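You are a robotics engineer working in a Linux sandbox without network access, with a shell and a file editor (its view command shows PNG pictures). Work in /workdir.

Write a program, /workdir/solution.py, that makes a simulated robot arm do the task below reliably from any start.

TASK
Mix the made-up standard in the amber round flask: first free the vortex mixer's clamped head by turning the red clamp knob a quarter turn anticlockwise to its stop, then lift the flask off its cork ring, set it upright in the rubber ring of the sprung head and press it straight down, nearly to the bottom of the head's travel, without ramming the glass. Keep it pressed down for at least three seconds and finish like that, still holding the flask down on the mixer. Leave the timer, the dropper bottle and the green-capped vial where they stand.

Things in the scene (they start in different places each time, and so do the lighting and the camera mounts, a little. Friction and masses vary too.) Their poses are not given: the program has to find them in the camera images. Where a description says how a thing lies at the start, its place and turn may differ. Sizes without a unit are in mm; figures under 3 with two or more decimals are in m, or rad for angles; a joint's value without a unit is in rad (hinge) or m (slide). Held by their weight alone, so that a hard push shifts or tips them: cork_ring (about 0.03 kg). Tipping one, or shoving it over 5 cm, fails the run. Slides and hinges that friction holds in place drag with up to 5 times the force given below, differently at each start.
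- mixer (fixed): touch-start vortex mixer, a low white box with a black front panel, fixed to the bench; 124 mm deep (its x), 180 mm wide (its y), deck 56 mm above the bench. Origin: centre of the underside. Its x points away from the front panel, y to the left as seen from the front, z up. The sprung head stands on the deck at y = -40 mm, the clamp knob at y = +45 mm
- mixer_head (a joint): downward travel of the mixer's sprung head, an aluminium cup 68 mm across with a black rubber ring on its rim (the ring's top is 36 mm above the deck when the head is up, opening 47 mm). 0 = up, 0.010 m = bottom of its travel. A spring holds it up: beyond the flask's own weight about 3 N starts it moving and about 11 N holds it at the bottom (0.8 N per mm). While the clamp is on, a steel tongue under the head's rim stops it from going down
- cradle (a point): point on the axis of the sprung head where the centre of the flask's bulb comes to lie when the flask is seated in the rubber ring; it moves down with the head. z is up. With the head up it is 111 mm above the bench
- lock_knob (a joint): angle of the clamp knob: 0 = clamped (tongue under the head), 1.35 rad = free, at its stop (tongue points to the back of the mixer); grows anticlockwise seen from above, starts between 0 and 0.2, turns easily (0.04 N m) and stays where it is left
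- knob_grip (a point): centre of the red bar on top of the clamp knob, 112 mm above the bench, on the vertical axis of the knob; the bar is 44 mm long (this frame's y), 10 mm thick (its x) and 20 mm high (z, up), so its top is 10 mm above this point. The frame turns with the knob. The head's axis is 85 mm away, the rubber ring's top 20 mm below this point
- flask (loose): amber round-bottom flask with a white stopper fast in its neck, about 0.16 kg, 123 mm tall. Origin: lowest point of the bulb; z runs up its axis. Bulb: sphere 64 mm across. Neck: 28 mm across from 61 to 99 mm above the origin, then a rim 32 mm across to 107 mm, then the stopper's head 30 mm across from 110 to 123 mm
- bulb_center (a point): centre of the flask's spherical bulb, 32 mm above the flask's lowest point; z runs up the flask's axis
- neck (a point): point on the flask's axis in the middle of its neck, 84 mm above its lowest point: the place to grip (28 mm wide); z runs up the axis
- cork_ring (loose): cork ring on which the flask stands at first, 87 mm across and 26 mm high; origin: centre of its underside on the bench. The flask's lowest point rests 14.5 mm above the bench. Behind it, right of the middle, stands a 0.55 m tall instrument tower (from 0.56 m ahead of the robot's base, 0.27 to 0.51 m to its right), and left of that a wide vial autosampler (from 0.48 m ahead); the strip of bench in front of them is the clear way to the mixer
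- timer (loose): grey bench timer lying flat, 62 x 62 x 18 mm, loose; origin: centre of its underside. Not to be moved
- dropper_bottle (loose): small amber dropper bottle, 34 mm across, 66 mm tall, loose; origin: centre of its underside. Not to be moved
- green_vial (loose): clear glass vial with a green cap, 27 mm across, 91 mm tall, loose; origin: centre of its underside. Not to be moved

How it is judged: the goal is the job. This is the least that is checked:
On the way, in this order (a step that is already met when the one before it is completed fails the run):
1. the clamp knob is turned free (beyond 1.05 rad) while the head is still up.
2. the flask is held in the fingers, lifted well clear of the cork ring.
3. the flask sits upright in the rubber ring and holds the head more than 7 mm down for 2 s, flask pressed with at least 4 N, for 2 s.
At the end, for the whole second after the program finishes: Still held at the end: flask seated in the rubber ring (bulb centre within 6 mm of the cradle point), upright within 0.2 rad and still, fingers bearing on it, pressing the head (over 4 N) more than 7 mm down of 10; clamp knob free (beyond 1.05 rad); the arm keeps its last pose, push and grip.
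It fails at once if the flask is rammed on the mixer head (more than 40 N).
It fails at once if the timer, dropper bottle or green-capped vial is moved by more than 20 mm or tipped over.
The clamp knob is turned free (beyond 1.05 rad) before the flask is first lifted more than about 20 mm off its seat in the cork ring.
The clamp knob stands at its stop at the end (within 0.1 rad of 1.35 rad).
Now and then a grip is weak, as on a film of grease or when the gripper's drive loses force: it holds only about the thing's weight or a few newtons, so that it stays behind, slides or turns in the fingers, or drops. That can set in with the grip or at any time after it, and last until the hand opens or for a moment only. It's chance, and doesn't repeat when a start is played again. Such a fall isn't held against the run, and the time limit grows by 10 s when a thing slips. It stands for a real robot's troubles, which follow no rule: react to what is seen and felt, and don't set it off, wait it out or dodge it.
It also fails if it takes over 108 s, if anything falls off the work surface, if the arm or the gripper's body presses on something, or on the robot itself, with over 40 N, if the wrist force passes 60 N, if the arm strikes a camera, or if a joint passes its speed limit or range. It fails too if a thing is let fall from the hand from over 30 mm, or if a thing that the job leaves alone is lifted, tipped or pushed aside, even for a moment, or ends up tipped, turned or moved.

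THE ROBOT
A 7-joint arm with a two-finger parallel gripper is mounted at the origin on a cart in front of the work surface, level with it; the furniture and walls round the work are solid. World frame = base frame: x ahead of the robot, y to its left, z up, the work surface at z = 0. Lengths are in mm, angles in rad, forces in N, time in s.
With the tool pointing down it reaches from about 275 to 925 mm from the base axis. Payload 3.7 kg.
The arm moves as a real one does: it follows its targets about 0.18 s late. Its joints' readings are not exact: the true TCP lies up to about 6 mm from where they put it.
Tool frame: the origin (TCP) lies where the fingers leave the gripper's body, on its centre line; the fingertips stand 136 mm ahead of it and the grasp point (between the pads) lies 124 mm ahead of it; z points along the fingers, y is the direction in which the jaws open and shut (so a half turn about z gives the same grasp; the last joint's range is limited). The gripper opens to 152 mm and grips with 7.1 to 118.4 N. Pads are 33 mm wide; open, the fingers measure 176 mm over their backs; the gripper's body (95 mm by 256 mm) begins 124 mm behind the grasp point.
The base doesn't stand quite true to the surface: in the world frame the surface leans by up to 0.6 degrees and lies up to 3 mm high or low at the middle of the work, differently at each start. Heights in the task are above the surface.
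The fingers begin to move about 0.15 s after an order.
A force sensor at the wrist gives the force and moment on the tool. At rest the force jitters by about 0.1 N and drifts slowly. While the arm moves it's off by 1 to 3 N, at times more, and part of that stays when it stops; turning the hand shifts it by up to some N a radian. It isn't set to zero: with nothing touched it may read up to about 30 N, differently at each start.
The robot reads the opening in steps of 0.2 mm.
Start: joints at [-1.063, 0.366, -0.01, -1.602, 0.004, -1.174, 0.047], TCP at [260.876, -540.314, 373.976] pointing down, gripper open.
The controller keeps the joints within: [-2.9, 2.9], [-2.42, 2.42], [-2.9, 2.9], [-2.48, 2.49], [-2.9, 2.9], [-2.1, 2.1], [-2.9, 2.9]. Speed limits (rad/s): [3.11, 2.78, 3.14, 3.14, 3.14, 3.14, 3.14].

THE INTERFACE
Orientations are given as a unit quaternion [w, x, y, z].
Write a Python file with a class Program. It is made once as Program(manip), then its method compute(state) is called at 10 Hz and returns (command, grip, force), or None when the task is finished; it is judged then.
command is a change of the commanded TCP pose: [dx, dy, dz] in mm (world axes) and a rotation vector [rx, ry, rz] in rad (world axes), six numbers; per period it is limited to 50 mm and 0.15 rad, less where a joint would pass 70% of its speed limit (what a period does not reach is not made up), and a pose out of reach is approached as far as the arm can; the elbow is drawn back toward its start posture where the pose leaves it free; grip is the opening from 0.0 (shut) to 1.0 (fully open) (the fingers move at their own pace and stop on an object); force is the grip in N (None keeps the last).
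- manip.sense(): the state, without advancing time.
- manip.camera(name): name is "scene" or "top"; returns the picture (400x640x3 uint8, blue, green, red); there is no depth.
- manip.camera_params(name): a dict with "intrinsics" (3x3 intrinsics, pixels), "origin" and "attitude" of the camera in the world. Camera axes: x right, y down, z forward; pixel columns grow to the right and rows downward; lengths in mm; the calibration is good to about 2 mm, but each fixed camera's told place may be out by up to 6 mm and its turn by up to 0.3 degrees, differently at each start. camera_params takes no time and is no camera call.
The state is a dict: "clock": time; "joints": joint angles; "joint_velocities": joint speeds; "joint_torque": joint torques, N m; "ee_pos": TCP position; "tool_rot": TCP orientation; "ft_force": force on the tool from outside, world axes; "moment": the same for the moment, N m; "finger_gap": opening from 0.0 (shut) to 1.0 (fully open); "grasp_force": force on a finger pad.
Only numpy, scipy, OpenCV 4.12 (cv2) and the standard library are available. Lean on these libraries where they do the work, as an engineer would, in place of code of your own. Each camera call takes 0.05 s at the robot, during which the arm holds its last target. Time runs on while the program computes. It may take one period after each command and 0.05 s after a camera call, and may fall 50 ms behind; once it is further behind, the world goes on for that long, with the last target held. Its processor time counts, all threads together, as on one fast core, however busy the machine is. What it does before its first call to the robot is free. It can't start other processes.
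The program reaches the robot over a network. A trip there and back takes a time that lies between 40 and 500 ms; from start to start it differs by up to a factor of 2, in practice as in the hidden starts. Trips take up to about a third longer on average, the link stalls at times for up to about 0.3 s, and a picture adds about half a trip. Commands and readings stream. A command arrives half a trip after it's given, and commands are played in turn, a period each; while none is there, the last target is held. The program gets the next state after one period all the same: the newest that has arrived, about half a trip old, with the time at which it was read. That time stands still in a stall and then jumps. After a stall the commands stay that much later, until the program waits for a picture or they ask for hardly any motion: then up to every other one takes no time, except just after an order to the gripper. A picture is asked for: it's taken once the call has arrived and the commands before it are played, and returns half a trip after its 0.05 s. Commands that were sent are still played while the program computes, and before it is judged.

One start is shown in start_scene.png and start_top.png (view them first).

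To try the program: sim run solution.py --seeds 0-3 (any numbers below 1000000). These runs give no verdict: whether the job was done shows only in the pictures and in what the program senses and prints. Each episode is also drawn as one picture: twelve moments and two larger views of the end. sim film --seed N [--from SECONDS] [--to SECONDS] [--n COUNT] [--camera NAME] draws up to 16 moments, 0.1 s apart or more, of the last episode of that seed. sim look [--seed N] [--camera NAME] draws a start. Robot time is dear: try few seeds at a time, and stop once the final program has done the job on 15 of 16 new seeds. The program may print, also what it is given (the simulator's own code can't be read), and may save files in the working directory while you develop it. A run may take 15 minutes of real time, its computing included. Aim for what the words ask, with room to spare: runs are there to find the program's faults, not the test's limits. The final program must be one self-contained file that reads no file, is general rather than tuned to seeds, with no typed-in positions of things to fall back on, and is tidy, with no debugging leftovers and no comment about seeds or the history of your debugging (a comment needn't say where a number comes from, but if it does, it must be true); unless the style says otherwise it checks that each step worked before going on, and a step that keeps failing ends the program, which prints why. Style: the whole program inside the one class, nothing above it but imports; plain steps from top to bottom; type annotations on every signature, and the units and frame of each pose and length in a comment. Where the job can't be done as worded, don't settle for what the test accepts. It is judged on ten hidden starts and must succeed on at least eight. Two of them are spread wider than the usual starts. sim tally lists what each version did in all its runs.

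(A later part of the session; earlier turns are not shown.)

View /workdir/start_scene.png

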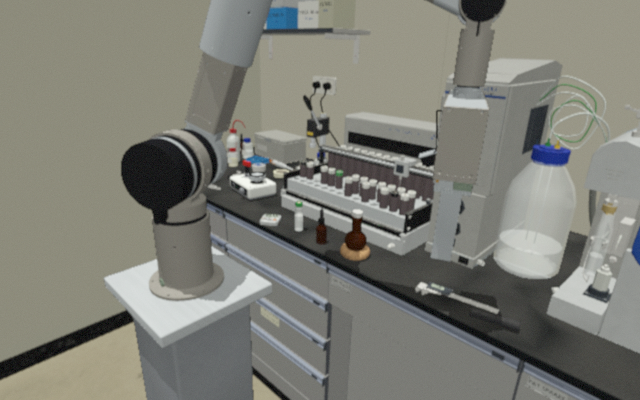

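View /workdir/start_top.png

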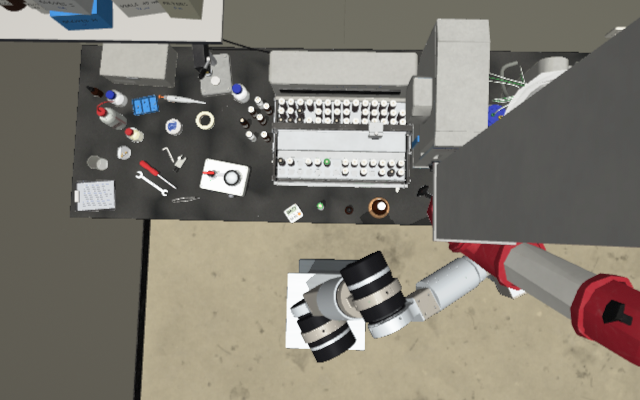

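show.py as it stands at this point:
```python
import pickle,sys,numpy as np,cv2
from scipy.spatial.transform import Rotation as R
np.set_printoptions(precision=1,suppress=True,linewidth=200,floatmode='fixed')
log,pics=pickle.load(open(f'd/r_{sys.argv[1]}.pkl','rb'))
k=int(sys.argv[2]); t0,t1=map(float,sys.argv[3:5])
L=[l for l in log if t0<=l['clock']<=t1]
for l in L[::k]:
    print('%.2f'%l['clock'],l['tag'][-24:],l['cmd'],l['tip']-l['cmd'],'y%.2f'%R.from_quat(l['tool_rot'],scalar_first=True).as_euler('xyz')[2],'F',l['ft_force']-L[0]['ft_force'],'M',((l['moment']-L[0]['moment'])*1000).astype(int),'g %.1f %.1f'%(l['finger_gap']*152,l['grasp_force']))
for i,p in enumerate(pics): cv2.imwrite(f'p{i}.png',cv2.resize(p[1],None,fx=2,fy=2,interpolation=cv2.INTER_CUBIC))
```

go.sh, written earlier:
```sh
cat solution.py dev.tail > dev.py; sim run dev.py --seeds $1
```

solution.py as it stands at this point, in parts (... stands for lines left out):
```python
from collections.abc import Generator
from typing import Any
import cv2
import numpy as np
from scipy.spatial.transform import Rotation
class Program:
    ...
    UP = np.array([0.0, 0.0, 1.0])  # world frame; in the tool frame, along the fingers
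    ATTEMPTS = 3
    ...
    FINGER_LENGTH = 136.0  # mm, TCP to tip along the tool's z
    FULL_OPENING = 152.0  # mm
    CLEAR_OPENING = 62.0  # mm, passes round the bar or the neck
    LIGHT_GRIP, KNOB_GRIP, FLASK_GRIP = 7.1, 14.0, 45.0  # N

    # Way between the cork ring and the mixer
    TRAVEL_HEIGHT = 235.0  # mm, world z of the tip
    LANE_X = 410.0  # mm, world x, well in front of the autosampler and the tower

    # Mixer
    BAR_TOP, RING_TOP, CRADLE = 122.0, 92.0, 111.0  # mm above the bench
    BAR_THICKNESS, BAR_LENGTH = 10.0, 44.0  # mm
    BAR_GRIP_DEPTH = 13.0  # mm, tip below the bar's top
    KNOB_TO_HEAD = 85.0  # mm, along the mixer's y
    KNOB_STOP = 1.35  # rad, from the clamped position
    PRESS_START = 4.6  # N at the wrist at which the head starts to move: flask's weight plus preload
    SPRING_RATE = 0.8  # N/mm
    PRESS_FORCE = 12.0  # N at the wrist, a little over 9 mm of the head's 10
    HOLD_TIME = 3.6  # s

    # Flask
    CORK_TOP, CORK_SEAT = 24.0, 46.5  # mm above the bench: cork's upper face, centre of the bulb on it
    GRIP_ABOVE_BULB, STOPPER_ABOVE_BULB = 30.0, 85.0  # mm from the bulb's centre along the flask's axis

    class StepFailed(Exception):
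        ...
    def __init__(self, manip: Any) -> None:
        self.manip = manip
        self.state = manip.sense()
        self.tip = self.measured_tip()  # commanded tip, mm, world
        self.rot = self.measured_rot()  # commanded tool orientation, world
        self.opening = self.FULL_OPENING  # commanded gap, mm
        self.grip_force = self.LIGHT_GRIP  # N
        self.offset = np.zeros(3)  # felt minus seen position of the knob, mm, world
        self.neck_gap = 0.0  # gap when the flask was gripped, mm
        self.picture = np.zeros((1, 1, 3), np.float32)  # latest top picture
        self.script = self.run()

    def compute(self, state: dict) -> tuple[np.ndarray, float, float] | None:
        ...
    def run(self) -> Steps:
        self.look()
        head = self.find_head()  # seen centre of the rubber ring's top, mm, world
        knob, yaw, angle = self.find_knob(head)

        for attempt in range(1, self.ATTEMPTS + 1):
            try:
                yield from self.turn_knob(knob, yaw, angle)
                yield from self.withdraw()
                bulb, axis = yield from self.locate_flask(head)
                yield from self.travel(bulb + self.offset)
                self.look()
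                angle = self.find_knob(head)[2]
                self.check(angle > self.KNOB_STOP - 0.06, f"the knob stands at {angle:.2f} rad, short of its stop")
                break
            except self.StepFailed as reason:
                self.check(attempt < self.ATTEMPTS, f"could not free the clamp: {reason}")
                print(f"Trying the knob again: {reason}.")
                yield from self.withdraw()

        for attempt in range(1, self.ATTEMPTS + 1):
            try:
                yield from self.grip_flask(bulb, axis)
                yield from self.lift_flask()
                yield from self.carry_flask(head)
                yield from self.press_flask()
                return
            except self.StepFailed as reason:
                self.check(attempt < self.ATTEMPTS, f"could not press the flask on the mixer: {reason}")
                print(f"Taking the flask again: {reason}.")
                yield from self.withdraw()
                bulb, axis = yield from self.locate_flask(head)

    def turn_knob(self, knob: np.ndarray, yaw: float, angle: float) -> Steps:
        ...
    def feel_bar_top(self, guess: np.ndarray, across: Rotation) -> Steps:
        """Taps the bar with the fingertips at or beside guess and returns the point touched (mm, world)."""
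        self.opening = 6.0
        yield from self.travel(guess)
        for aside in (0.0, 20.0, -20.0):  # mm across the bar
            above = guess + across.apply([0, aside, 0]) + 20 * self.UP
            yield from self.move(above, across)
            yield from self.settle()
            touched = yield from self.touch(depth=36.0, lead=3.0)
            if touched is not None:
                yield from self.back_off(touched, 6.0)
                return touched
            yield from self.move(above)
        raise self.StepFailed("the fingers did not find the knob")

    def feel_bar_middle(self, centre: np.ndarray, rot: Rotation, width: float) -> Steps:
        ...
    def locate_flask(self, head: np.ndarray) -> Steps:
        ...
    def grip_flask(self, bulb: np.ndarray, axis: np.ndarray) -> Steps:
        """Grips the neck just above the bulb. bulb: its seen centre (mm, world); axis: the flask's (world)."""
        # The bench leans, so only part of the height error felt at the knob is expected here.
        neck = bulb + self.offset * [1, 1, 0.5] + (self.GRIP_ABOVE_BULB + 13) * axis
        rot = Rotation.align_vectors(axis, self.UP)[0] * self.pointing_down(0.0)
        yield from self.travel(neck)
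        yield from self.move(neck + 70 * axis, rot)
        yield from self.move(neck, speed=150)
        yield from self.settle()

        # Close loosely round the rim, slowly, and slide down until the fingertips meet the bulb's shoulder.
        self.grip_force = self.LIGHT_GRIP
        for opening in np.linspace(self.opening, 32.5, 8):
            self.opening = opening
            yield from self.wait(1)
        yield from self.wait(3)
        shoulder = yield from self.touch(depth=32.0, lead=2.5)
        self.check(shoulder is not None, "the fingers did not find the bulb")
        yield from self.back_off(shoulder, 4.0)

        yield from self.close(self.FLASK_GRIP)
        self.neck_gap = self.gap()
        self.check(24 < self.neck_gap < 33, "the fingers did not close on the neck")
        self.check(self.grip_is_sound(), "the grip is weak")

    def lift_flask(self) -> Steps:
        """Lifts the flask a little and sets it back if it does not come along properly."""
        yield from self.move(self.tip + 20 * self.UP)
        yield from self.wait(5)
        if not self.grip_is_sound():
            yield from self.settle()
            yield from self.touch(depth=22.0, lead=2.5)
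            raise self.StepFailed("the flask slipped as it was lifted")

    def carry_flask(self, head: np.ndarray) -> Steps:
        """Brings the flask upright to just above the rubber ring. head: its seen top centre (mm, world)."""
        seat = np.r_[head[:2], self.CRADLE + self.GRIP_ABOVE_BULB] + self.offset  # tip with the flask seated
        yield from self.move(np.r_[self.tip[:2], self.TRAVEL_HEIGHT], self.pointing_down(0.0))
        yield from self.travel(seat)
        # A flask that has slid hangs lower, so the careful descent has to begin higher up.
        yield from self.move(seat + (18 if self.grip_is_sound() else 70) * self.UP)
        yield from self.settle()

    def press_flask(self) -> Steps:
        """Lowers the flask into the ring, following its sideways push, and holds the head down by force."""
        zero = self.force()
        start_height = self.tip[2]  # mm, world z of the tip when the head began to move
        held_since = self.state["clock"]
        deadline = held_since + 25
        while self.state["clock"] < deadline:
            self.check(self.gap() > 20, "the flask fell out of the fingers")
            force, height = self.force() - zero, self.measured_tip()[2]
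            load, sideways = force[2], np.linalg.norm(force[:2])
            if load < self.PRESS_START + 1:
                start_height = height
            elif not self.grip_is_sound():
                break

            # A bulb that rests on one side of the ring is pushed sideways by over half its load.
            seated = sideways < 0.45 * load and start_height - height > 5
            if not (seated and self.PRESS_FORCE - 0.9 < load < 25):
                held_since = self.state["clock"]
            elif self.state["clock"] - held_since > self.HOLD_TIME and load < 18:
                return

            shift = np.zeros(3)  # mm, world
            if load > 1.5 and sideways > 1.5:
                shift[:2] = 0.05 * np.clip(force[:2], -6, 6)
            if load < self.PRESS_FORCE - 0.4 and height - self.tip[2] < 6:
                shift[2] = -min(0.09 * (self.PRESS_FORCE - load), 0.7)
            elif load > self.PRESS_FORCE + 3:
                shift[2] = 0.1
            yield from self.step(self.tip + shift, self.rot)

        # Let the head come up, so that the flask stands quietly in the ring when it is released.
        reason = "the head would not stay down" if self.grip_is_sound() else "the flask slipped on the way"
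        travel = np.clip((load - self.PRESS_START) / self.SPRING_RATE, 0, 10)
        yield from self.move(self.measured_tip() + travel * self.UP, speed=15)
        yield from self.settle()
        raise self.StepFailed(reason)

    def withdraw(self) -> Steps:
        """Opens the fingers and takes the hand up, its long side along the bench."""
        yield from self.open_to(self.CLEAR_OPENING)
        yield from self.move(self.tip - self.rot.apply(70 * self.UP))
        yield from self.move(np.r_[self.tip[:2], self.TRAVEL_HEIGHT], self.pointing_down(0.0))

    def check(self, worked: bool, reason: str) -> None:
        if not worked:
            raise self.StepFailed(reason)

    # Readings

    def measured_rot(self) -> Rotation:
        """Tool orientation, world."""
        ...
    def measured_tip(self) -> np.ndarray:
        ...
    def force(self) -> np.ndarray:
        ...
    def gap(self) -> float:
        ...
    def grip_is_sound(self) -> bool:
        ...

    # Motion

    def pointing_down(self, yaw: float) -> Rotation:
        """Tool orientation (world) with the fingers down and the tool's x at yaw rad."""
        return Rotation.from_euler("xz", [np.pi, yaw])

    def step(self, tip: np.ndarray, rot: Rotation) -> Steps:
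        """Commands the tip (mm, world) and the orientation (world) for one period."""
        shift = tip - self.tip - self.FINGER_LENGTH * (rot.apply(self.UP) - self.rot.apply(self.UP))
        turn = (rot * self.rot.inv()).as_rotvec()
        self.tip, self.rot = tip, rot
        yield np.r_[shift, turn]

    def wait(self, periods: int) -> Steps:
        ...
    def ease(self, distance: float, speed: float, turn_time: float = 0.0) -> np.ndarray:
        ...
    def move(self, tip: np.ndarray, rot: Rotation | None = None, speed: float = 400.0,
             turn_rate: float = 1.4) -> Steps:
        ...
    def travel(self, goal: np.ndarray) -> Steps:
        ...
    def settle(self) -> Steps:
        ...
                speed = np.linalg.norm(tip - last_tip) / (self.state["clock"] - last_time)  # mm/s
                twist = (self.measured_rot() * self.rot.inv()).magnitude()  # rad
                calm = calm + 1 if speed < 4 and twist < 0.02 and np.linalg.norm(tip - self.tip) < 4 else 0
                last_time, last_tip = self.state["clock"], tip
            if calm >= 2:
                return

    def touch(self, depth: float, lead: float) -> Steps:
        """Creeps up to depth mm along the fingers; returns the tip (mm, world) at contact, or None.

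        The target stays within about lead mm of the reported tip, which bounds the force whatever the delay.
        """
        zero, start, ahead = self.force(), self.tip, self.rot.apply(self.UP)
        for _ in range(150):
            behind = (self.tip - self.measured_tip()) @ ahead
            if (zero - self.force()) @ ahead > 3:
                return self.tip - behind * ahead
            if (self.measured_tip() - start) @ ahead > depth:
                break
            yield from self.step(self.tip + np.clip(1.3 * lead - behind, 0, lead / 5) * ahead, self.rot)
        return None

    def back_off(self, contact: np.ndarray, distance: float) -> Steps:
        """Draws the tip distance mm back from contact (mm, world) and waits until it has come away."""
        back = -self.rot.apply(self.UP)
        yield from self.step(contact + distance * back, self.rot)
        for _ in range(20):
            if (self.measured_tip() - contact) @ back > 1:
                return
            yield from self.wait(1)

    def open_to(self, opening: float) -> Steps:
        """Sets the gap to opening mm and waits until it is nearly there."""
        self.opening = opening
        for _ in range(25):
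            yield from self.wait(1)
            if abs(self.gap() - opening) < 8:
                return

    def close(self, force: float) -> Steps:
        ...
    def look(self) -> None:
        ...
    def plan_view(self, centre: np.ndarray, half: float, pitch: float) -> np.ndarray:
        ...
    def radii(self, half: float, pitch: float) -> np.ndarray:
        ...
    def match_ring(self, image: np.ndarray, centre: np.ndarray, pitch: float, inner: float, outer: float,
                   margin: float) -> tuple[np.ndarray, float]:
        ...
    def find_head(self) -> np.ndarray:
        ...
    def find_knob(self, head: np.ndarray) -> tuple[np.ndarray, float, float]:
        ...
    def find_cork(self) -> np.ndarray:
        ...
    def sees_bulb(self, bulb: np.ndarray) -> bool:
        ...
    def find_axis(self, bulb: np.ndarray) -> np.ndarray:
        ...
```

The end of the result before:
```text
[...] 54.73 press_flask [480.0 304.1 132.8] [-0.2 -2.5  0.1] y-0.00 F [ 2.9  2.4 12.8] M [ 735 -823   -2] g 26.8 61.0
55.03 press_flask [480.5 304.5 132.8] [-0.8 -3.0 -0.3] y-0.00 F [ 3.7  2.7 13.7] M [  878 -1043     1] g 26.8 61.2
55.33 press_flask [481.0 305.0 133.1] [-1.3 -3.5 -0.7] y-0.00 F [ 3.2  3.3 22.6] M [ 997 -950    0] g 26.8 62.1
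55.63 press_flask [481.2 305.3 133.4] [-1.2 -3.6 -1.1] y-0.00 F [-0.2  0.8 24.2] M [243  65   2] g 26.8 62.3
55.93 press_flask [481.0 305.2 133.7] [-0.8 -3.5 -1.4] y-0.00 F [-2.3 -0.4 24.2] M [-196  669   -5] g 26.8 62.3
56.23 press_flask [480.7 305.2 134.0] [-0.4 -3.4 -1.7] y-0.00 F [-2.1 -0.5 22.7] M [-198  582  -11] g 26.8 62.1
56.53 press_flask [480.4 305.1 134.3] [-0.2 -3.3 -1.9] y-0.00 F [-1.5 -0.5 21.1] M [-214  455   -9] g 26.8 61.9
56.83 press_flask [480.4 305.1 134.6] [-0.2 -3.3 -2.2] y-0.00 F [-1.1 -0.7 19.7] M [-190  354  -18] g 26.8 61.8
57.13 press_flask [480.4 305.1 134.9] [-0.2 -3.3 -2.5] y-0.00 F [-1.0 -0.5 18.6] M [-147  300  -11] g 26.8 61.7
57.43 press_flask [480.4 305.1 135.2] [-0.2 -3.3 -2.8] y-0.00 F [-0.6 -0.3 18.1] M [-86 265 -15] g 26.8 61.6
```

```bash
cd /workdir; cat > edit.py <<'E'
s=open('solution.py').read()
def rep(a,b):
    global s
    assert s.count(a)==1,a
    s=s.replace(a,b)
def between(a,b,new):
    global s
    i=s.index(a); j=s.index(b,i); s=s[:i]+new+s[j:]
rep('''well in front of the autosampler and the tower
''','''well in front of the autosampler and the tower
    WRIST_LIMIT_X = 445.0  # mm, world x up to which the wrist, with its side housing, clears the tower
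    WRIST_HEIGHT = 411.0  # mm, tip to wrist along the tool's z
''')
rep('''    PRESS_FORCE = 12.0  # N at the wrist, a little over 9 mm of the head's 10
''','''    PRESS_FORCE = 11.8  # N at the wrist, 9 mm of the head's 10
''')
rep('''        self.picture = np.zeros''','''        self.lean = 0.0  # of the hand toward the robot with the flask upright, rad about world y
        self.picture = np.zeros''')
rep("self.touch(depth=36.0, lead=3.0)","self.touch(-self.UP, depth=36.0, lead=3.0)")
rep("self.back_off(touched, 6.0)","self.back_off(touched, self.UP)")
rep("self.touch(depth=32.0, lead=2.5)","self.touch(-axis, depth=32.0, lead=2.5)")
rep("self.touch(depth=22.0, lead=2.5)","self.touch(-self.UP, depth=22.0, lead=2.5)")
rep('''        yield from self.back_off(shoulder, 4.0)
''','''        # The joints stick on a short reversal, so come well away and then down again to just off the shoulder.
        yield from self.back_off(shoulder, axis)
        yield from self.move(shoulder + 2.0 * axis)
        yield from self.settle()
''')
between("        # The bench leans, so only","        yield from self.move(neck, speed=150)",'''        # The tower stands on the robot's right: close to it, the hand leans back to keep the wrist clear.
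        self.lean = max(bulb[0] + self.offset[0] - self.WRIST_LIMIT_X, 0) / self.WRIST_HEIGHT if bulb[1] < 0 else 0.0
        rot, tip_from_bulb = self.hold_on(axis)
        # The bench is not quite level, so only part of the height error felt at the knob is expected here.
        neck = bulb + self.offset * [1, 1, 0.5] + tip_from_bulb + 13 * axis  # tip, mm, world
        yield from self.travel(neck)
        yield from self.move(self.tip, rot, turn_rate=0.4)
        yield from self.move(neck + 70 * axis)
''')
between("        seat = np.r_[head[:2]","        yield from self.travel(seat)",'''        upright, tip_from_bulb = self.hold_on(self.UP)
        seat = np.r_[head[:2], self.CRADLE] + self.offset + tip_from_bulb  # tip with the flask seated, mm, world
        yield from self.move(np.r_[self.tip[:2], self.TRAVEL_HEIGHT], upright, turn_rate=0.4)
''')
between("    def press_flask","    def check(",'''    def press_flask(self) -> Steps:
        """Lowers the flask into the ring, following its sideways push, and holds the head down."""
        zero = self.force()
        start_height = self.tip[2]  # mm, world z of the tip when the head began to move
        held_since = None
        deadline = self.state["clock"] + 25
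        while self.state["clock"] < deadline:
            self.check(self.gap() > 20, "the flask fell out of the fingers")
            force, tip = self.force() - zero, self.measured_tip()
            load, sideways = force[2], np.linalg.norm(force[:2])
            if load < self.PRESS_START + 1:
                start_height = tip[2]
            elif not self.grip_is_sound():
                break
            # A bulb that rests on one side of the ring is pushed sideways by over half its load.
            seated = sideways < 0.45 * load and start_height - tip[2] > 5

            target = self.tip.copy()
            if held_since is not None and seated and load > self.PRESS_FORCE - 0.7:
                if self.state["clock"] - held_since > self.HOLD_TIME:
                    return
            elif seated and load > self.PRESS_FORCE:
                # Aim just below where the arm is, so that it does not go on straining toward an old target.
                held_since, target = self.state["clock"], tip - 0.7 * self.UP
            else:
                held_since = None
                if load > 1.5 and sideways > 1.5:
                    target[:2] += 0.05 * np.clip(force[:2], -6, 6)
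                if load < self.PRESS_FORCE and tip[2] - target[2] < 6:
                    target[2] -= min(0.09 * (self.PRESS_FORCE + 1 - load), 0.7)
            yield from self.step(target, self.rot)

        # Let the head come up, so that the flask stands quietly in the ring when it is released.
        reason = "the head would not stay down" if self.grip_is_sound() else "the flask slipped on the way"
        pressed = np.clip((load - self.PRESS_START) / self.SPRING_RATE, 0, 10)  # mm
        yield from self.move(self.measured_tip() + pressed * self.UP, speed=15)
        yield from self.settle()
        raise self.StepFailed(reason)

    def withdraw(self) -> Steps:
        """Opens the fingers and takes the hand up, its long side along the bench."""
        yield from self.open_to(self.CLEAR_OPENING)
        yield from self.move(self.tip - self.rot.apply(75 * self.UP))
        yield from self.move(np.r_[self.tip[:2], self.TRAVEL_HEIGHT])
        yield from self.move(self.tip, self.pointing_down(0.0))

''')
rep('''    def step(self, tip''','''    def hold_on(self, axis: np.ndarray) -> tuple[Rotation, np.ndarray]:
        """Tool orientation, and tip relative to the bulb's centre (mm, world), on a flask along axis (world)."""
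        tilt = Rotation.align_vectors(axis, self.UP)[0]
        rot = tilt * Rotation.from_euler("y", -self.lean) * self.pointing_down(0.0)
        # A leaning hand reaches past the axis to keep the neck in the middle of the pads, 22 mm behind the tip.
        return rot, tilt.apply([22 * np.sin(self.lean), 0, self.GRIP_ABOVE_BULB])

    def step(self, tip''')
rep('''def touch(self, depth: float, lead: float) -> Steps:
        """Creeps up to depth mm along the fingers; returns''','''def touch(self, ahead: np.ndarray, depth: float, lead: float) -> Steps:
        """Creeps up to depth mm along ahead (unit vector, world); returns''')
rep("zero, start, ahead = self.force(), self.tip, self.rot.apply(self.UP)","zero, start = self.force(), self.tip")
between("    def back_off","    def open_to",'''    def back_off(self, contact: np.ndarray, back: np.ndarray) -> Steps:
        """Draws the tip away from contact (mm, world) along back (unit vector, world) until it is free."""
        for distance in np.linspace(10, 18, 20):  # mm
            yield from self.step(contact + distance * back, self.rot)
            if (self.measured_tip() - contact) @ back > 2:
                return
        raise self.StepFailed("the fingers are stuck")

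''')
open('solution.py','w').write(s)
E
python3 edit.py
cat > summ.py <<'E'
import pickle,glob,os,sys,numpy as np,cv2
from scipy.spatial.transform import Rotation as R
np.set_printoptions(precision=1,suppress=True,linewidth=200)
n=int(sys.argv[1]);T=[]
for f in sorted(glob.glob('d/r_*'),key=os.path.getmtime)[-n:]:
    log,pics=pickle.load(open(f,'rb'))
    def seg(t): return [l for l in log if l['tag'].startswith(t)]
    P=seg('press_flask');G=[l for l in log if l['tag'] in('grip_flask/touch',)];C=seg('grip_flask/close');K=seg('lift_flask')+seg('carry_flask')+P
    if not P: print(f,'no press');continue
    z=P[0]['ft_force'];F=np.array([l['ft_force']-z for l in P]);i=np.nonzero(F[:,2]<5.6)[0][-1]
    print(f[4:-4],'t%.0f'%log[-1]['clock'],'h-sh %.1f'%(C[-1]['tip'][2]-G[-1]['tip'][2]),'Fclose %.0f'%max(l['ft_force'][2]-G[0]['ft_force'][2] for l in C),
      'gap %.1f-%.1f'%(min(l['finger_gap'] for l in K)*152,max(l['finger_gap'] for l in K)*152),'gf %.0f-%.0f'%(min(l['grasp_force'] for l in K),max(l['grasp_force'] for l in K)),
      'Fend',F[-1],'hold %.1f-%.1f'%(F[-35:,2].min(),F[-35:,2].max()),'depth %.1f'%(P[min(i+1,len(P)-1)]['tip'][2]-P[-1]['tip'][2]+(F[min(i+1,len(P)-1),2]-4.6)/.8),'shift',P[-1]['tip']-P[0]['cmd'],'q7 %.1f'%max(abs(l['joints'][6]) for l in log))
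    nm,im,p,st=pics[-2]
    if nm=='scene':
        u=p['intrinsics']@R.from_quat(p['attitude'],scalar_first=True).as_matrix().T@(P[-1]['tip']-p['origin']);u=u[:2]/u[2]
        c=cv2.resize(cv2.getRectSubPix(im,(56,56),(float(u[0]),float(u[1]))),None,fx=6,fy=6,interpolation=cv2.INTER_CUBIC);cv2.putText(c,f[4:-4],(2,20),0,.6,(0,255,255),2);T.append(c)
while len(T)%4:T.append(T[0]*0)
cv2.imwrite('m.png',np.vstack([np.hstack(T[i:i+4]) for i in range(0,len(T),4)]))
E
sh go.sh 44,46,39,20,49,57,41,54 | grep -v drawn; python3 summ.py 8
```

```text
seed 44: ran (60.53 s)
  peaks (forces smoothed over 0.04 s; joint_speed as a share of its limit): {'wrist_N': 20.17, 'joint_speed': 0.39}
  printed:
    Done: the flask is held down on the mixer.
    log 302973
seed 46: stopped at 108.01 s: out of time (108.01 s, 0.05 s of it while the program computed)
  peaks (forces smoothed over 0.04 s; joint_speed as a share of its limit): {'wrist_N': 15.87, 'joint_speed': 0.4}
  printed:
    Taking the flask again: the head would not stay down.
seed 39: ran (63.58 s, 0.05 s of it while the program computed)
  peaks (forces smoothed over 0.04 s; joint_speed as a share of its limit): {'wrist_N': 18.45, 'joint_speed': 0.41}
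  printed:
    Done: the flask is held down on the mixer.
    log 286654
seed 20: ran (59.08 s, 0.1 s of it while the program computed)
  peaks (forces smoothed over 0.04 s; joint_speed as a share of its limit): {'wrist_N': 18.28, 'joint_speed': 0.39}
  printed:
    Done: the flask is held down on the mixer.
    log 305911
seed 49: ran (62.69 s)
  peaks (forces smoothed over 0.04 s; joint_speed as a share of its limit): {'wrist_N': 17.87, 'joint_speed': 0.41}
  printed:
    Done: the flask is held down on the mixer.
    log 293024
seed 57: ran (59.57 s, 0.05 s of it while the program computed)
  peaks (forces smoothed over 0.04 s; joint_speed as a share of its limit): {'wrist_N': 26.6, 'joint_speed': 0.39}
  printed:
    Done: the flask is held down on the mixer.
    log 276686
seed 41: ran (62.03 s, 0.05 s of it while the program computed)
  peaks (forces smoothed over 0.04 s; joint_speed as a share of its limit): {'wrist_N': 20.53, 'joint_speed': 0.39}
  printed:
    Done: the flask is held down on the mixer.
    log 286514
seed 54: ran (60.62 s, 0.11 s of it while the program computed)
  peaks (forces smoothed over 0.04 s; joint_speed as a share of its limit): {'wrist_N': 20.12, 'joint_speed': 0.39}
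  printed:
    Done: the flask is held down on the mixer.
    log 305037
8 run
305911 t57 h-sh 2.2 Fclose 1 gap 26.8-26.8 gf 45-45 Fend [-2.9  1.7 12.9] hold 11.9-13.0 depth 13.1 shift [ -2.1   0.4 -28.2] q7 2.4
286654 t62 h-sh 2.5 Fclose -0 gap 26.8-26.8 gf 45-45 Fend [-4.2  1.3 12.7] hold 12.0-13.1 depth 12.0 shift [ -0.4   1.6 -28.4] q7 2.2
302973 t59 h-sh 2.4 Fclose -1 gap 26.8-26.8 gf 45-45 Fend [-2.2  0.9 12.9] hold 12.1-13.3 depth 13.7 shift [  1.9   0.5 -29.1] q7 2.2
277426 t101 h-sh 2.4 Fclose -0 gap 26.8-26.8 gf 45-45 Fend [-0.3 -0.2  0.2] hold -0.5-8.5 depth -5.5 shift [ -3.2  -0.3 -13.3] q7 2.2
276686 t58 h-sh 2.4 Fclose -0 gap 26.8-26.8 gf 45-45 Fend [-1.6  3.  13.2] hold 12.1-13.4 depth 12.9 shift [ -1.1   1.1 -27.9] q7 2.3
293024 t61 h-sh 2.3 Fclose 2 gap 26.8-27.1 gf 45-45 Fend [-1.6  3.4 13. ] hold 12.0-13.3 depth 15.9 shift [ -4.    1.1 -28.7] q7 2.2
286514 t60 h-sh 2.3 Fclose 2 gap 26.8-26.8 gf 45-45 Fend [ 1.2  5.5 17.5] hold 17.5-20.8 depth 11.0 shift [  0.4   1.2 -27.5] q7 2.0
305037 t59 h-sh 2.4 Fclose 1 gap 26.8-26.8 gf 45-45 Fend [-4.3  1.6 12.6] hold 11.7-12.8 depth 10.3 shift [  1.    1.3 -28.1] q7 2.3
```

```bash
cd /workdir; python3 show.py 277426 4 50 80 | cut -c1-150;  python3 show.py 293024 2 51 62 | cut -c1-150
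```

View /workdir/m.png

```text
50.00 press_flask [565.4 358.4 154.0] [ 0.3 -0.3  3.8] y-0.00 F [0.0 0.0 0.0] M [0 0 0] g 26.8 44.9
50.40 press_flask [565.4 358.4 151.2] [ 0.3 -0.3  3.9] y-0.00 F [ 0.3 -0.1 -0.0] M [-4  4  8] g 26.8 44.9
50.80 press_flask [565.4 358.4 148.4] [ 0.3 -0.3  3.9] y-0.00 F [ 0.1  0.1 -0.0] M [-3  1  8] g 26.8 44.9
51.21 press_flask [565.4 358.4 145.6] [ 0.3 -0.3  3.8] y-0.00 F [-0.4  0.2  0.5] M [ 1  6 10] g 26.8 44.9
51.60 press_flask [565.4 358.4 142.8] [ 0.3 -0.3  3.9] y-0.00 F [-0.2  0.1  0.2] M [0 3 6] g 26.8 44.9
52.01 press_flask [565.5 358.5 140.0] [0.7 0.2 4.1] y0.00 F [0.9 1.3 2.7] M [ 441 -412   66] g 26.8 44.9
52.40 press_flask [566.0 359.1 137.3] [ 0.5 -0.0  4.2] y0.00 F [2.7 3.7 6.4] M [ 1176 -1033   172] g 26.8 44.9
52.81 press_flask [566.3 359.8 135.2] [ 0.5 -0.3  3.9] y0.00 F [1.2 3.8 8.0] M [1027 -712  151] g 26.8 44.9
53.20 press_flask [566.5 360.4 133.8] [ 0.5 -0.7  3.1] y-0.00 F [0.0 2.5 9.7] M [ 673 -455  109] g 26.8 44.9
53.61 press_flask [566.5 360.6 133.0] [ 0.6 -0.8  2.5] y-0.00 F [-0.4  1.3 11.0] M [ 386 -348   66] g 26.8 44.9
54.01 press_flask [566.5 360.6 132.3] [ 0.6 -0.7  2.2] y-0.00 F [-0.5  1.0 11.7] M [ 290 -298   57] g 26.8 44.9
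54.40 press_flask [566.5 360.6 131.9] [ 0.6 -0.7  2.1] y-0.00 F [-0.7  1.2 11.8] M [ 279 -277   57] g 26.8 44.9
54.80 press_flask [567.1 359.9 133.2] [ 0.0 -0.0  0.5] y-0.00 F [-1.3  1.5 11.9] M [ 279 -113   50] g 26.8 44.9
55.21 press_flask [567.1 359.9 133.2] [ 0.3 -0.0  0.9] y-0.00 F [-4.1  0.9 11.9] M [164 749   0] g 26.8 44.9
55.61 press_flask [566.9 359.9 133.0] [ 0.5 -0.0  1.5] y-0.00 F [-4.3  0.6 11.2] M [ 65 817  -8] g 26.8 44.9
56.01 press_flask [566.1 360.0 132.4] [ 1.2 -0.1  2.4] y-0.00 F [-3.6  0.7 11.1] M [115 632   6] g 26.8 44.9
56.41 press_flask [565.7 360.2 131.7] [ 1.4 -0.3  3.3] y-0.00 F [-1.5  1.2 10.9] M [258 -34  42] g 26.8 44.9
56.80 press_flask [565.6 360.3 131.2] [ 1.4 -0.4  2.7] y-0.00 F [-0.7  1.0 11.8] M [ 196 -277   37] g 26.8 44.9
57.21 press_flask [567.0 359.9 132.9] [-0.0 -0.0  0.5] y-0.00 F [-0.5  0.6 12.3] M [ 145 -330   36] g 26.8 44.9
57.61 press_flask [567.0 359.9 132.9] [0.4 0.1 0.8] y0.00 F [-4.8 -1.8 12.0] M [-679 1014 -132] g 26.8 44.9
58.01 press_flask [565.9 359.6 132.5] [1.5 0.3 1.3] y-0.00 F [-5.8 -0.8 11.9] M [-331 1268  -67] g 26.8 44.9
58.40 press_flask [565.0 359.6 132.1] [2.4 0.4 1.8] y-0.00 F [-4.2 -0.5 11.7] M [-276  839  -43] g 26.8 44.9
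58.81 press_flask [564.3 359.4 131.6] [2.9 0.6 2.5] y-0.00 F [-3.1 -0.8 11.6] M [-306  513  -53] g 26.8 44.9
59.20 press_flask [563.8 359.2 131.1] [3.3 0.7 3.2] y0.00 F [-2.5 -0.3 11.6] M [-195  344  -45] g 26.8 44.9
59.61 press_flask [563.4 359.2 130.5] [3.7 0.8 3.8] y0.00 F [-2.2  0.0 11.4] M [-95 198 -31] g 26.8 44.9
60.01 press_flask [562.9 358.8 129.9] [4.3 1.2 4.5] y-0.00 F [-3.1 -2.0 11.4] M [-739  449  -80] g 26.8 44.9
60.40 press_flask [562.2 358.3 129.3] [5.0 1.7 5.1] y-0.00 F [-4.0 -2.7 11.4] M [-1012   782  -129] g 26.8 44.9
60.80 press_flask [567.1 360.0 133.1] [0.0 0.0 0.7] y-0.00 F [-2.6 -1.6 12.1] M [-642  348  -67] g 26.8 44.9
61.20 press_flask [566.9 359.9 132.9] [0.2 0.1 0.7] y0.00 F [-2.9 -2.0 11.2] M [-663  572 -105] g 26.8 44.9
61.61 press_flask [566.0 359.3 132.3] [1.2 0.9 1.8] y0.00 F [-4.1 -3.5 11.7] M [-1084   761  -163] g 26.8 44.9
62.00 press_flask [565.2 358.6 131.9] [2.0 1.6 2.3] y0.00 F [-4.1 -3.6 11.8] M [-1081   750  -168] g 26.8 44.9
62.40 press_flask [564.4 357.9 131.4] [2.8 2.3 2.8] y0.00 F [-4.3 -3.5 11.6] M [-1072   759  -169] g 26.8 44.9
62.81 press_flask [563.6 357.2 130.9] [3.6 3.0 3.2] y0.00 F [-4.1 -3.5 11.7] M [-1078   758  -165] g 26.8 44.9
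63.21 press_flask [562.9 356.5 130.4] [4.2 3.6 3.5] y0.00 F [-2.7 -1.9 11.8] M [-724  411 -126] g 26.8 44.9
63.60 press_flask [567.1 360.0 132.7] [-0.0 -0.1  0.4] y0.00 F [-2.5  0.1 12.5] M [-53 214  11] g 26.8 44.9
64.00 press_flask [566.9 359.9 132.6] [0.5 0.2 1.5] y0.00 F [-5.3 -2.3 11.6] M [-703 1157  -94] g 26.8 44.9
64.41 press_flask [565.8 359.5 132.0] [1.6 0.6 2.2] y0.00 F [-5.6 -2.1 11.5] M [-700 1217  -93] g 26.8 44.9
64.80 press_flask [564.7 359.0 131.5] [2.6 1.1 2.8] y0.00 F [-5.6 -1.9 11.4] M [-702 1213  -87] g 26.8 44.9
65.21 press_flask [563.7 358.6 130.8] [3.7 1.5 3.4] y0.00 F [-5.6 -2.0 11.2] M [-696 1212  -88] g 26.8 44.9
65.60 press_flask [562.6 358.2 130.3] [4.8 1.9 4.0] y0.00 F [-5.6 -1.9 11.4] M [-701 1214  -85] g 26.8 44.9
66.01 press_flask [567.2 360.0 132.9] [0.0 0.0 0.7] y0.00 F [-3.4 -0.4 12.0] M [-258  549  -22] g 26.8 44.9
66.41 press_flask [567.2 360.0 132.9] [-0.1  0.0  0.4] y0.00 F [-3.3 -1.9 11.5] M [-605  392  -63] g 26.8 44.9
66.80 press_flask [566.4 359.6 132.4] [0.9 0.6 2.1] y0.00 F [-5.3 -2.6 11.3] M [-929 1084 -134] g 26.8 44.9
67.20 press_flask [565.4 359.0 131.7] [1.9 1.1 2.7] y0.00 F [-5.2 -2.7 11.2] M [-929 1082 -118] g 26.8 44.9
67.60 press_flask [564.4 358.5 131.1] [2.9 1.7 3.4] y0.00 F [-5.1 -2.6 11.2] M [-929 1079 -132] g 26.8 44.9
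68.01 press_flask [563.5 357.9 130.5] [3.9 2.2 4.0] y0.00 F [-5.2 -2.7 11.1] M [-931 1088 -132] g 26.8 44.9
68.41 press_flask [562.5 357.4 129.9] [4.7 2.7 4.2] y0.00 F [-4.0 -1.8 11.7] M [-596  681  -80] g 26.8 44.9
68.81 press_flask [567.1 360.0 132.7] [-0.0 -0.0  0.5] y0.00 F [-2.1 -1.1 12.3] M [-406  157  -46] g 26.8 44.9
69.21 press_flask [566.9 359.9 132.6] [0.4 0.2 1.3] y0.00 F [-4.4 -3.0 11.6] M [-943  873 -140] g 26.8 44.9
69.61 press_flask [565.9 359.3 132.0] [1.4 0.8 2.3] y0.00 F [-5.0 -2.9 11.2] M [-935 1058 -145] g 26.8 44.9
70.00 press_flask [564.9 358.7 131.4] [2.4 1.4 2.9] y0.00 F [-5.2 -2.7 11.5] M [-934 1055 -131] g 26.8 44.9
70.40 press_flask [564.0 358.2 130.8] [3.4 2.0 3.5] y0.00 F [-5.1 -2.7 11.3] M [-937 1053 -132] g 26.8 44.9
70.81 press_flask [563.0 357.6 130.3] [4.3 2.6 4.1] y0.00 F [-5.1 -2.7 11.4] M [-939 1064 -135] g 26.8 44.9
71.20 press_flask [567.1 360.1 133.0] [0.0 0.0 0.7] y0.00 F [-2.9 -1.4 12.1] M [-480  379  -68] g 26.8 44.9
71.60 press_flask [567.1 360.1 133.0] [-0.1 -0.0  0.3] y0.00 F [-3.0 -1.8 11.6] M [-537  309  -58] g 26.8 44.9
72.00 press_flask [566.4 359.6 132.5] [0.9 0.5 2.0] y0.00 F [-5.2 -2.7 11.4] M [-906 1087 -125] g 26.8 44.9
72.40 press_flask [565.4 359.1 131.9] [1.9 1.1 2.6] y0.00 F [-5.2 -2.7 11.3] M [-911 1075 -131] g 26.8 44.9
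72.80 press_flask [564.4 358.6 131.2] [2.9 1.6 3.3] y0.00 F [-5.3 -2.7 11.2] M [-914 1078 -130] g 26.8 44.9
73.21 press_flask [563.4 358.0 130.6] [4.0 2.1 3.9] y0.00 F [-5.1 -2.6 11.3] M [-913 1088 -125] g 26.8 44.9
73.60 press_flask [562.4 357.5 130.0] [4.8 2.6 4.2] y0.00 F [-3.9 -1.9 11.3] M [-565  695  -66] g 26.8 44.9
74.00 press_flask [567.1 360.0 132.8] [-0.0 -0.0  0.5] y0.00 F [-2.4 -0.8 12.5] M [-403  154  -39] g 26.8 44.9
74.41 press_flask/move [567.1 360.0 133.8] [0.2 0.1 0.1] y0.00 F [-4.3 -2.7 11.8] M [-937  874 -127] g 26.8 44.9
74.81 press_flask/move [567.1 360.1 139.1] [ 0.2  0.1 -4.4] y0.00 F [-5.0 -2.3 11.0] M [-739 1029 -125] g 26.8 44.9
75.21 press_flask/move [567.1 360.1 142.6] [ 0.3  0.0 -6.2] y0.00 F [-4.3  0.4  9.7] M [ 81 881   9] g 26.8 44.9
75.60 press_flask/settle [567.1 360.1 142.6] [ 0.3 -0.0 -4.9] y0.00 F [-3.8  1.8  8.5] M [591 776  95] g 26.8 44.9
76.00 press_flask/settle [567.1 360.1 142.6] [ 0.3 -0.0 -4.8] y0.00 F [-3.9  1.9  8.5] M [644 760  96] g 26.8 44.9
76.40 press_flask/settle [567.1 360.1 142.6] [ 0.3 -0.0 -4.8] y0.00 F [-3.7  2.0  8.6] M [634 754  97] g 26.8 44.9
76.80 press_flask/settle [567.1 360.1 142.6] [ 0.3 -0.0 -4.8] y0.00 F [-3.7  2.1  8.5] M [648 763  97] g 26.8 44.9
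77.20 press_flask/settle [567.1 360.1 142.6] [ 0.3 -0.0 -4.8] y0.00 F [-3.8  2.0  8.5] M [641 753  99] g 26.8 44.9
77.60 press_flask/settle [567.1 360.1 142.6] [ 0.3 -0.0 -4.8] y0.00 F [-3.7  1.8  8.5] M [645 758 103] g 26.8 44.9
78.00 withdraw/open_to [567.1 360.1 142.6] [ 0.3 -0.0 -4.8] y0.00 F [-3.8  2.0  8.5] M [642 756  93] g 26.8 44.9
78.41 withdraw/move [566.6 360.1 145.8] [ 0.4 -0.5 -7.9] y0.00 F [-0.4  0.1  0.9] M [-20 -29  11] g 58.9 0.0
78.80 withdraw/move [559.0 360.1 193.2] [  7.6  -0.0 -49.7] y0.00 F [-0.0  0.4  1.4] M [ 13 -82   4] g 61.9 0.0
79.20 withdraw/move [555.3 360.1 219.5] [  7.7  -2.2 -40.5] y-0.00 F [0.5 0.3 1.3] M [ -1 -58  15] g 61.9 0.0
79.60 withdraw/move [555.3 360.1 235.0] [  1.2  -1.1 -18.5] y-0.00 F [-0.3  0.5  2.0] M [ 12 -54  12] g 61.9 0.0
51.07 press_flask [470.2 322.7 162.1] [-0.3 -0.8  4.0] y-0.00 F [0.0 0.0 0.0] M [0 0 0] g 26.8 44.6
51.26 press_flask [470.2 322.7 160.7] [-0.0 -0.5  4.0] y-0.00 F [ 0.1 -0.5  0.1] M [ 11 -14  -2] g 26.8 44.6
51.47 press_flask [470.2 322.7 159.3] [-0.0 -0.5  3.9] y-0.00 F [-0.1 -0.2 -0.2] M [ 14 -11   4] g 26.8 44.6
51.66 press_flask [470.2 322.7 157.9] [ 0.0 -0.5  3.9] y-0.00 F [ 0.1 -0.2 -0.1] M [ 9 -2  0] g 26.8 44.6
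51.87 press_flask [470.2 322.7 156.5] [ 0.1 -0.4  3.9] y-0.00 F [-0.2 -0.4  0.2] M [ 14 -17  -5] g 26.8 44.6
52.07 press_flask [470.2 322.7 155.1] [ 0.2 -0.3  4.0] y-0.00 F [ 0.2 -0.5  0.1] M [13  2 -1] g 26.8 44.6
52.27 press_flask [470.2 322.7 153.7] [ 0.4 -0.2  4.1] y-0.00 F [ 0.3 -0.7  0.0] M [  9 -12   3] g 26.8 44.6
52.46 press_flask [470.2 322.7 152.3] [ 0.6 -0.1  4.3] y-0.00 F [ 0.2 -0.3 -0.0] M [11 -8 -8] g 26.8 44.6
52.67 press_flask [470.2 322.7 150.9] [0.8 0.1 4.4] y-0.00 F [ 0.1 -0.3  0.2] M [13  5 -1] g 26.8 44.6
52.87 press_flask [470.2 322.7 149.5] [1.1 0.3 4.6] y-0.00 F [ 0.2 -0.2 -0.3] M [ 0 -6 -2] g 26.8 44.6
53.06 press_flask [470.2 322.7 148.1] [1.4 0.6 4.9] y-0.00 F [-0.3 -0.3  1.7] M [  3 142 -10] g 26.8 44.6
53.27 press_flask [470.0 322.7 146.8] [1.4 0.7 5.1] y0.00 F [-3.0 -1.1  5.7] M [-169  910  -31] g 26.8 44.6
53.47 press_flask [469.5 322.6 145.6] [2.1 0.9 5.0] y-0.00 F [-4.7 -1.7  6.5] M [-472 1493  -43] g 27.1 44.6
53.66 press_flask [469.1 322.6 144.6] [2.4 1.0 4.6] y-0.00 F [-4.5 -1.4  7.4] M [-320 1298  -25] g 26.8 44.6
53.87 press_flask [468.7 322.5 143.8] [2.8 1.0 4.2] y-0.00 F [-4.1 -1.2  8.4] M [-313 1174  -24] g 26.8 44.6
54.06 press_flask [468.3 322.4 143.1] [2.9 1.2 4.0] y0.00 F [-4.0 -1.0  9.1] M [-189 1128  -23] g 26.8 44.6
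54.27 press_flask [467.9 322.4 142.5] [2.8 1.3 3.7] y0.00 F [-4.3 -0.4  9.3] M [ -52 1261  -11] g 26.8 44.6
54.46 press_flask [467.4 322.4 141.9] [2.8 1.3 3.6] y0.00 F [-4.8 -0.5  9.7] M [  -6 1273    0] g 26.8 44.6
54.67 press_flask [466.9 322.5 141.4] [2.8 1.3 3.5] y0.00 F [-5.1 -0.3  9.7] M [   6 1360    4] g 26.8 44.6
54.86 press_flask [466.4 322.5 140.8] [2.8 1.3 3.4] y0.00 F [-5.6 -0.2  9.4] M [  15 1513   -8] g 26.8 44.6
55.07 press_flask [465.8 322.5 140.3] [2.7 1.3 3.4] y0.00 F [-5.3 -0.3  9.9] M [  25 1530   -5] g 26.8 44.6
55.27 press_flask [465.3 322.5 139.8] [2.6 1.3 3.3] y0.00 F [-5.5 -0.3  9.5] M [  37 1614  -13] g 26.8 44.6
55.47 press_flask [464.7 322.6 139.2] [2.5 1.3 3.3] y0.00 F [-5.7 -0.2  9.6] M [  27 1641  -14] g 26.8 44.6
55.67 press_flask [464.2 322.6 138.6] [2.6 1.3 3.4] y0.00 F [-5.3 -0.2  9.6] M [  13 1543   -9] g 26.8 44.6
55.86 press_flask [463.7 322.6 138.1] [2.9 1.3 3.5] y0.00 F [-4.5 -0.5  9.7] M [ -48 1314  -15] g 26.8 44.6
56.07 press_flask [463.3 322.6 137.7] [3.2 1.3 3.5] y0.00 F [-3.5 -0.5 10.2] M [-111 1049  -10] g 26.8 44.6
56.27 press_flask [463.0 322.6 137.3] [3.4 1.3 3.4] y0.00 F [-2.7 -0.8 10.5] M [-161  819   -7] g 26.8 44.6
56.46 press_flask [462.8 322.6 136.9] [3.5 1.4 3.4] y0.00 F [-2.3 -0.8 10.7] M [-189  647   -6] g 26.8 44.6
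56.67 press_flask [462.6 322.5 136.6] [3.7 1.4 3.3] y0.00 F [-1.7 -0.9 11.2] M [-209  496  -14] g 26.8 44.6
56.87 press_flask [462.4 322.4 136.4] [3.8 1.5 3.3] y0.00 F [-1.4 -1.1 11.3] M [-209  393   -8] g 26.8 44.6
57.07 press_flask [462.4 322.4 136.2] [3.8 1.5 3.3] y0.00 F [-1.1 -1.1 11.5] M [-196  300   -9] g 26.8 44.6
57.26 press_flask [466.2 323.9 138.6] [-0.0 -0.0  0.6] y0.00 F [-0.7 -1.2 11.8] M [-193  237    5] g 26.8 44.6
57.46 press_flask [466.2 323.9 138.6] [-0.0 -0.0  0.4] y0.00 F [-0.6 -0.7 12.0] M [-74 187  -3] g 26.8 44.6
57.66 press_flask [466.2 323.9 138.6] [-0.2 -0.1 -0.9] y0.00 F [ 0.9  1.6 12.2] M [ 788 -445   27] g 26.8 44.6
57.87 press_flask [466.2 323.9 138.6] [ 0.1  0.1 -1.0] y0.00 F [-2.0 -1.3 12.7] M [-269  600  -41] g 26.8 44.6
58.07 press_flask [466.2 323.9 138.6] [ 0.1  0.1 -1.0] y0.00 F [-1.8 -1.1 13.0] M [-163  502  -44] g 26.8 44.6
58.27 press_flask [466.2 323.9 138.6] [ 0.2 -0.0 -0.9] y0.00 F [-2.6  0.2 12.8] M [262 698  -2] g 26.8 44.6
58.47 press_flask [466.2 323.9 138.6] [ 0.2 -0.1 -1.0] y0.00 F [-2.8  0.8 12.8] M [400 787   0] g 26.8 44.6
58.67 press_flask [466.2 323.9 138.6] [ 0.2 -0.1 -1.0] y-0.00 F [-3.2  1.2 12.9] M [539 905  10] g 26.8 44.6
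58.87 press_flask [466.2 323.9 138.6] [ 0.3 -0.1 -1.0] y-0.00 F [-3.6  1.4 13.1] M [ 661 1001   15] g 26.8 44.6
59.07 press_flask [466.2 323.9 138.6] [ 0.3 -0.1 -1.0] y-0.00 F [-3.2  1.0 12.9] M [389 860   9] g 26.8 44.6
59.27 press_flask [466.2 323.9 138.6] [ 0.2 -0.1 -1.0] y0.00 F [-2.4  0.7 12.9] M [396 653  15] g 26.8 44.6
59.47 press_flask [466.2 323.9 138.6] [ 0.2 -0.1 -1.0] y0.00 F [-2.1  1.1 13.0] M [498 611   5] g 26.8 44.6
59.66 press_flask [466.2 323.9 138.6] [ 0.1 -0.1 -1.0] y0.00 F [-2.3  1.6 12.9] M [596 568   7] g 26.8 44.6
59.87 press_flask [466.2 323.9 138.6] [ 0.1 -0.1 -1.1] y0.00 F [-2.0  1.8 13.0] M [696 534   3] g 26.8 44.6
60.07 press_flask [466.2 323.9 138.6] [ 0.1 -0.1 -1.1] y0.00 F [-1.9  2.1 12.8] M [796 503   8] g 26.8 44.6
60.27 press_flask [466.2 323.9 138.6] [ 0.1 -0.1 -1.1] y0.00 F [-1.9  2.4 13.1] M [877 475   0] g 26.8 44.6
60.47 press_flask [466.2 323.9 138.6] [ 0.1 -0.1 -1.1] y0.00 F [-1.7  2.6 13.1] M [954 443  -9] g 26.8 44.5
60.67 press_flask [466.2 323.9 138.6] [ 0.1 -0.1 -1.1] y0.00 F [-1.6  2.8 12.9] M [1023  422    1] g 26.8 44.5
```

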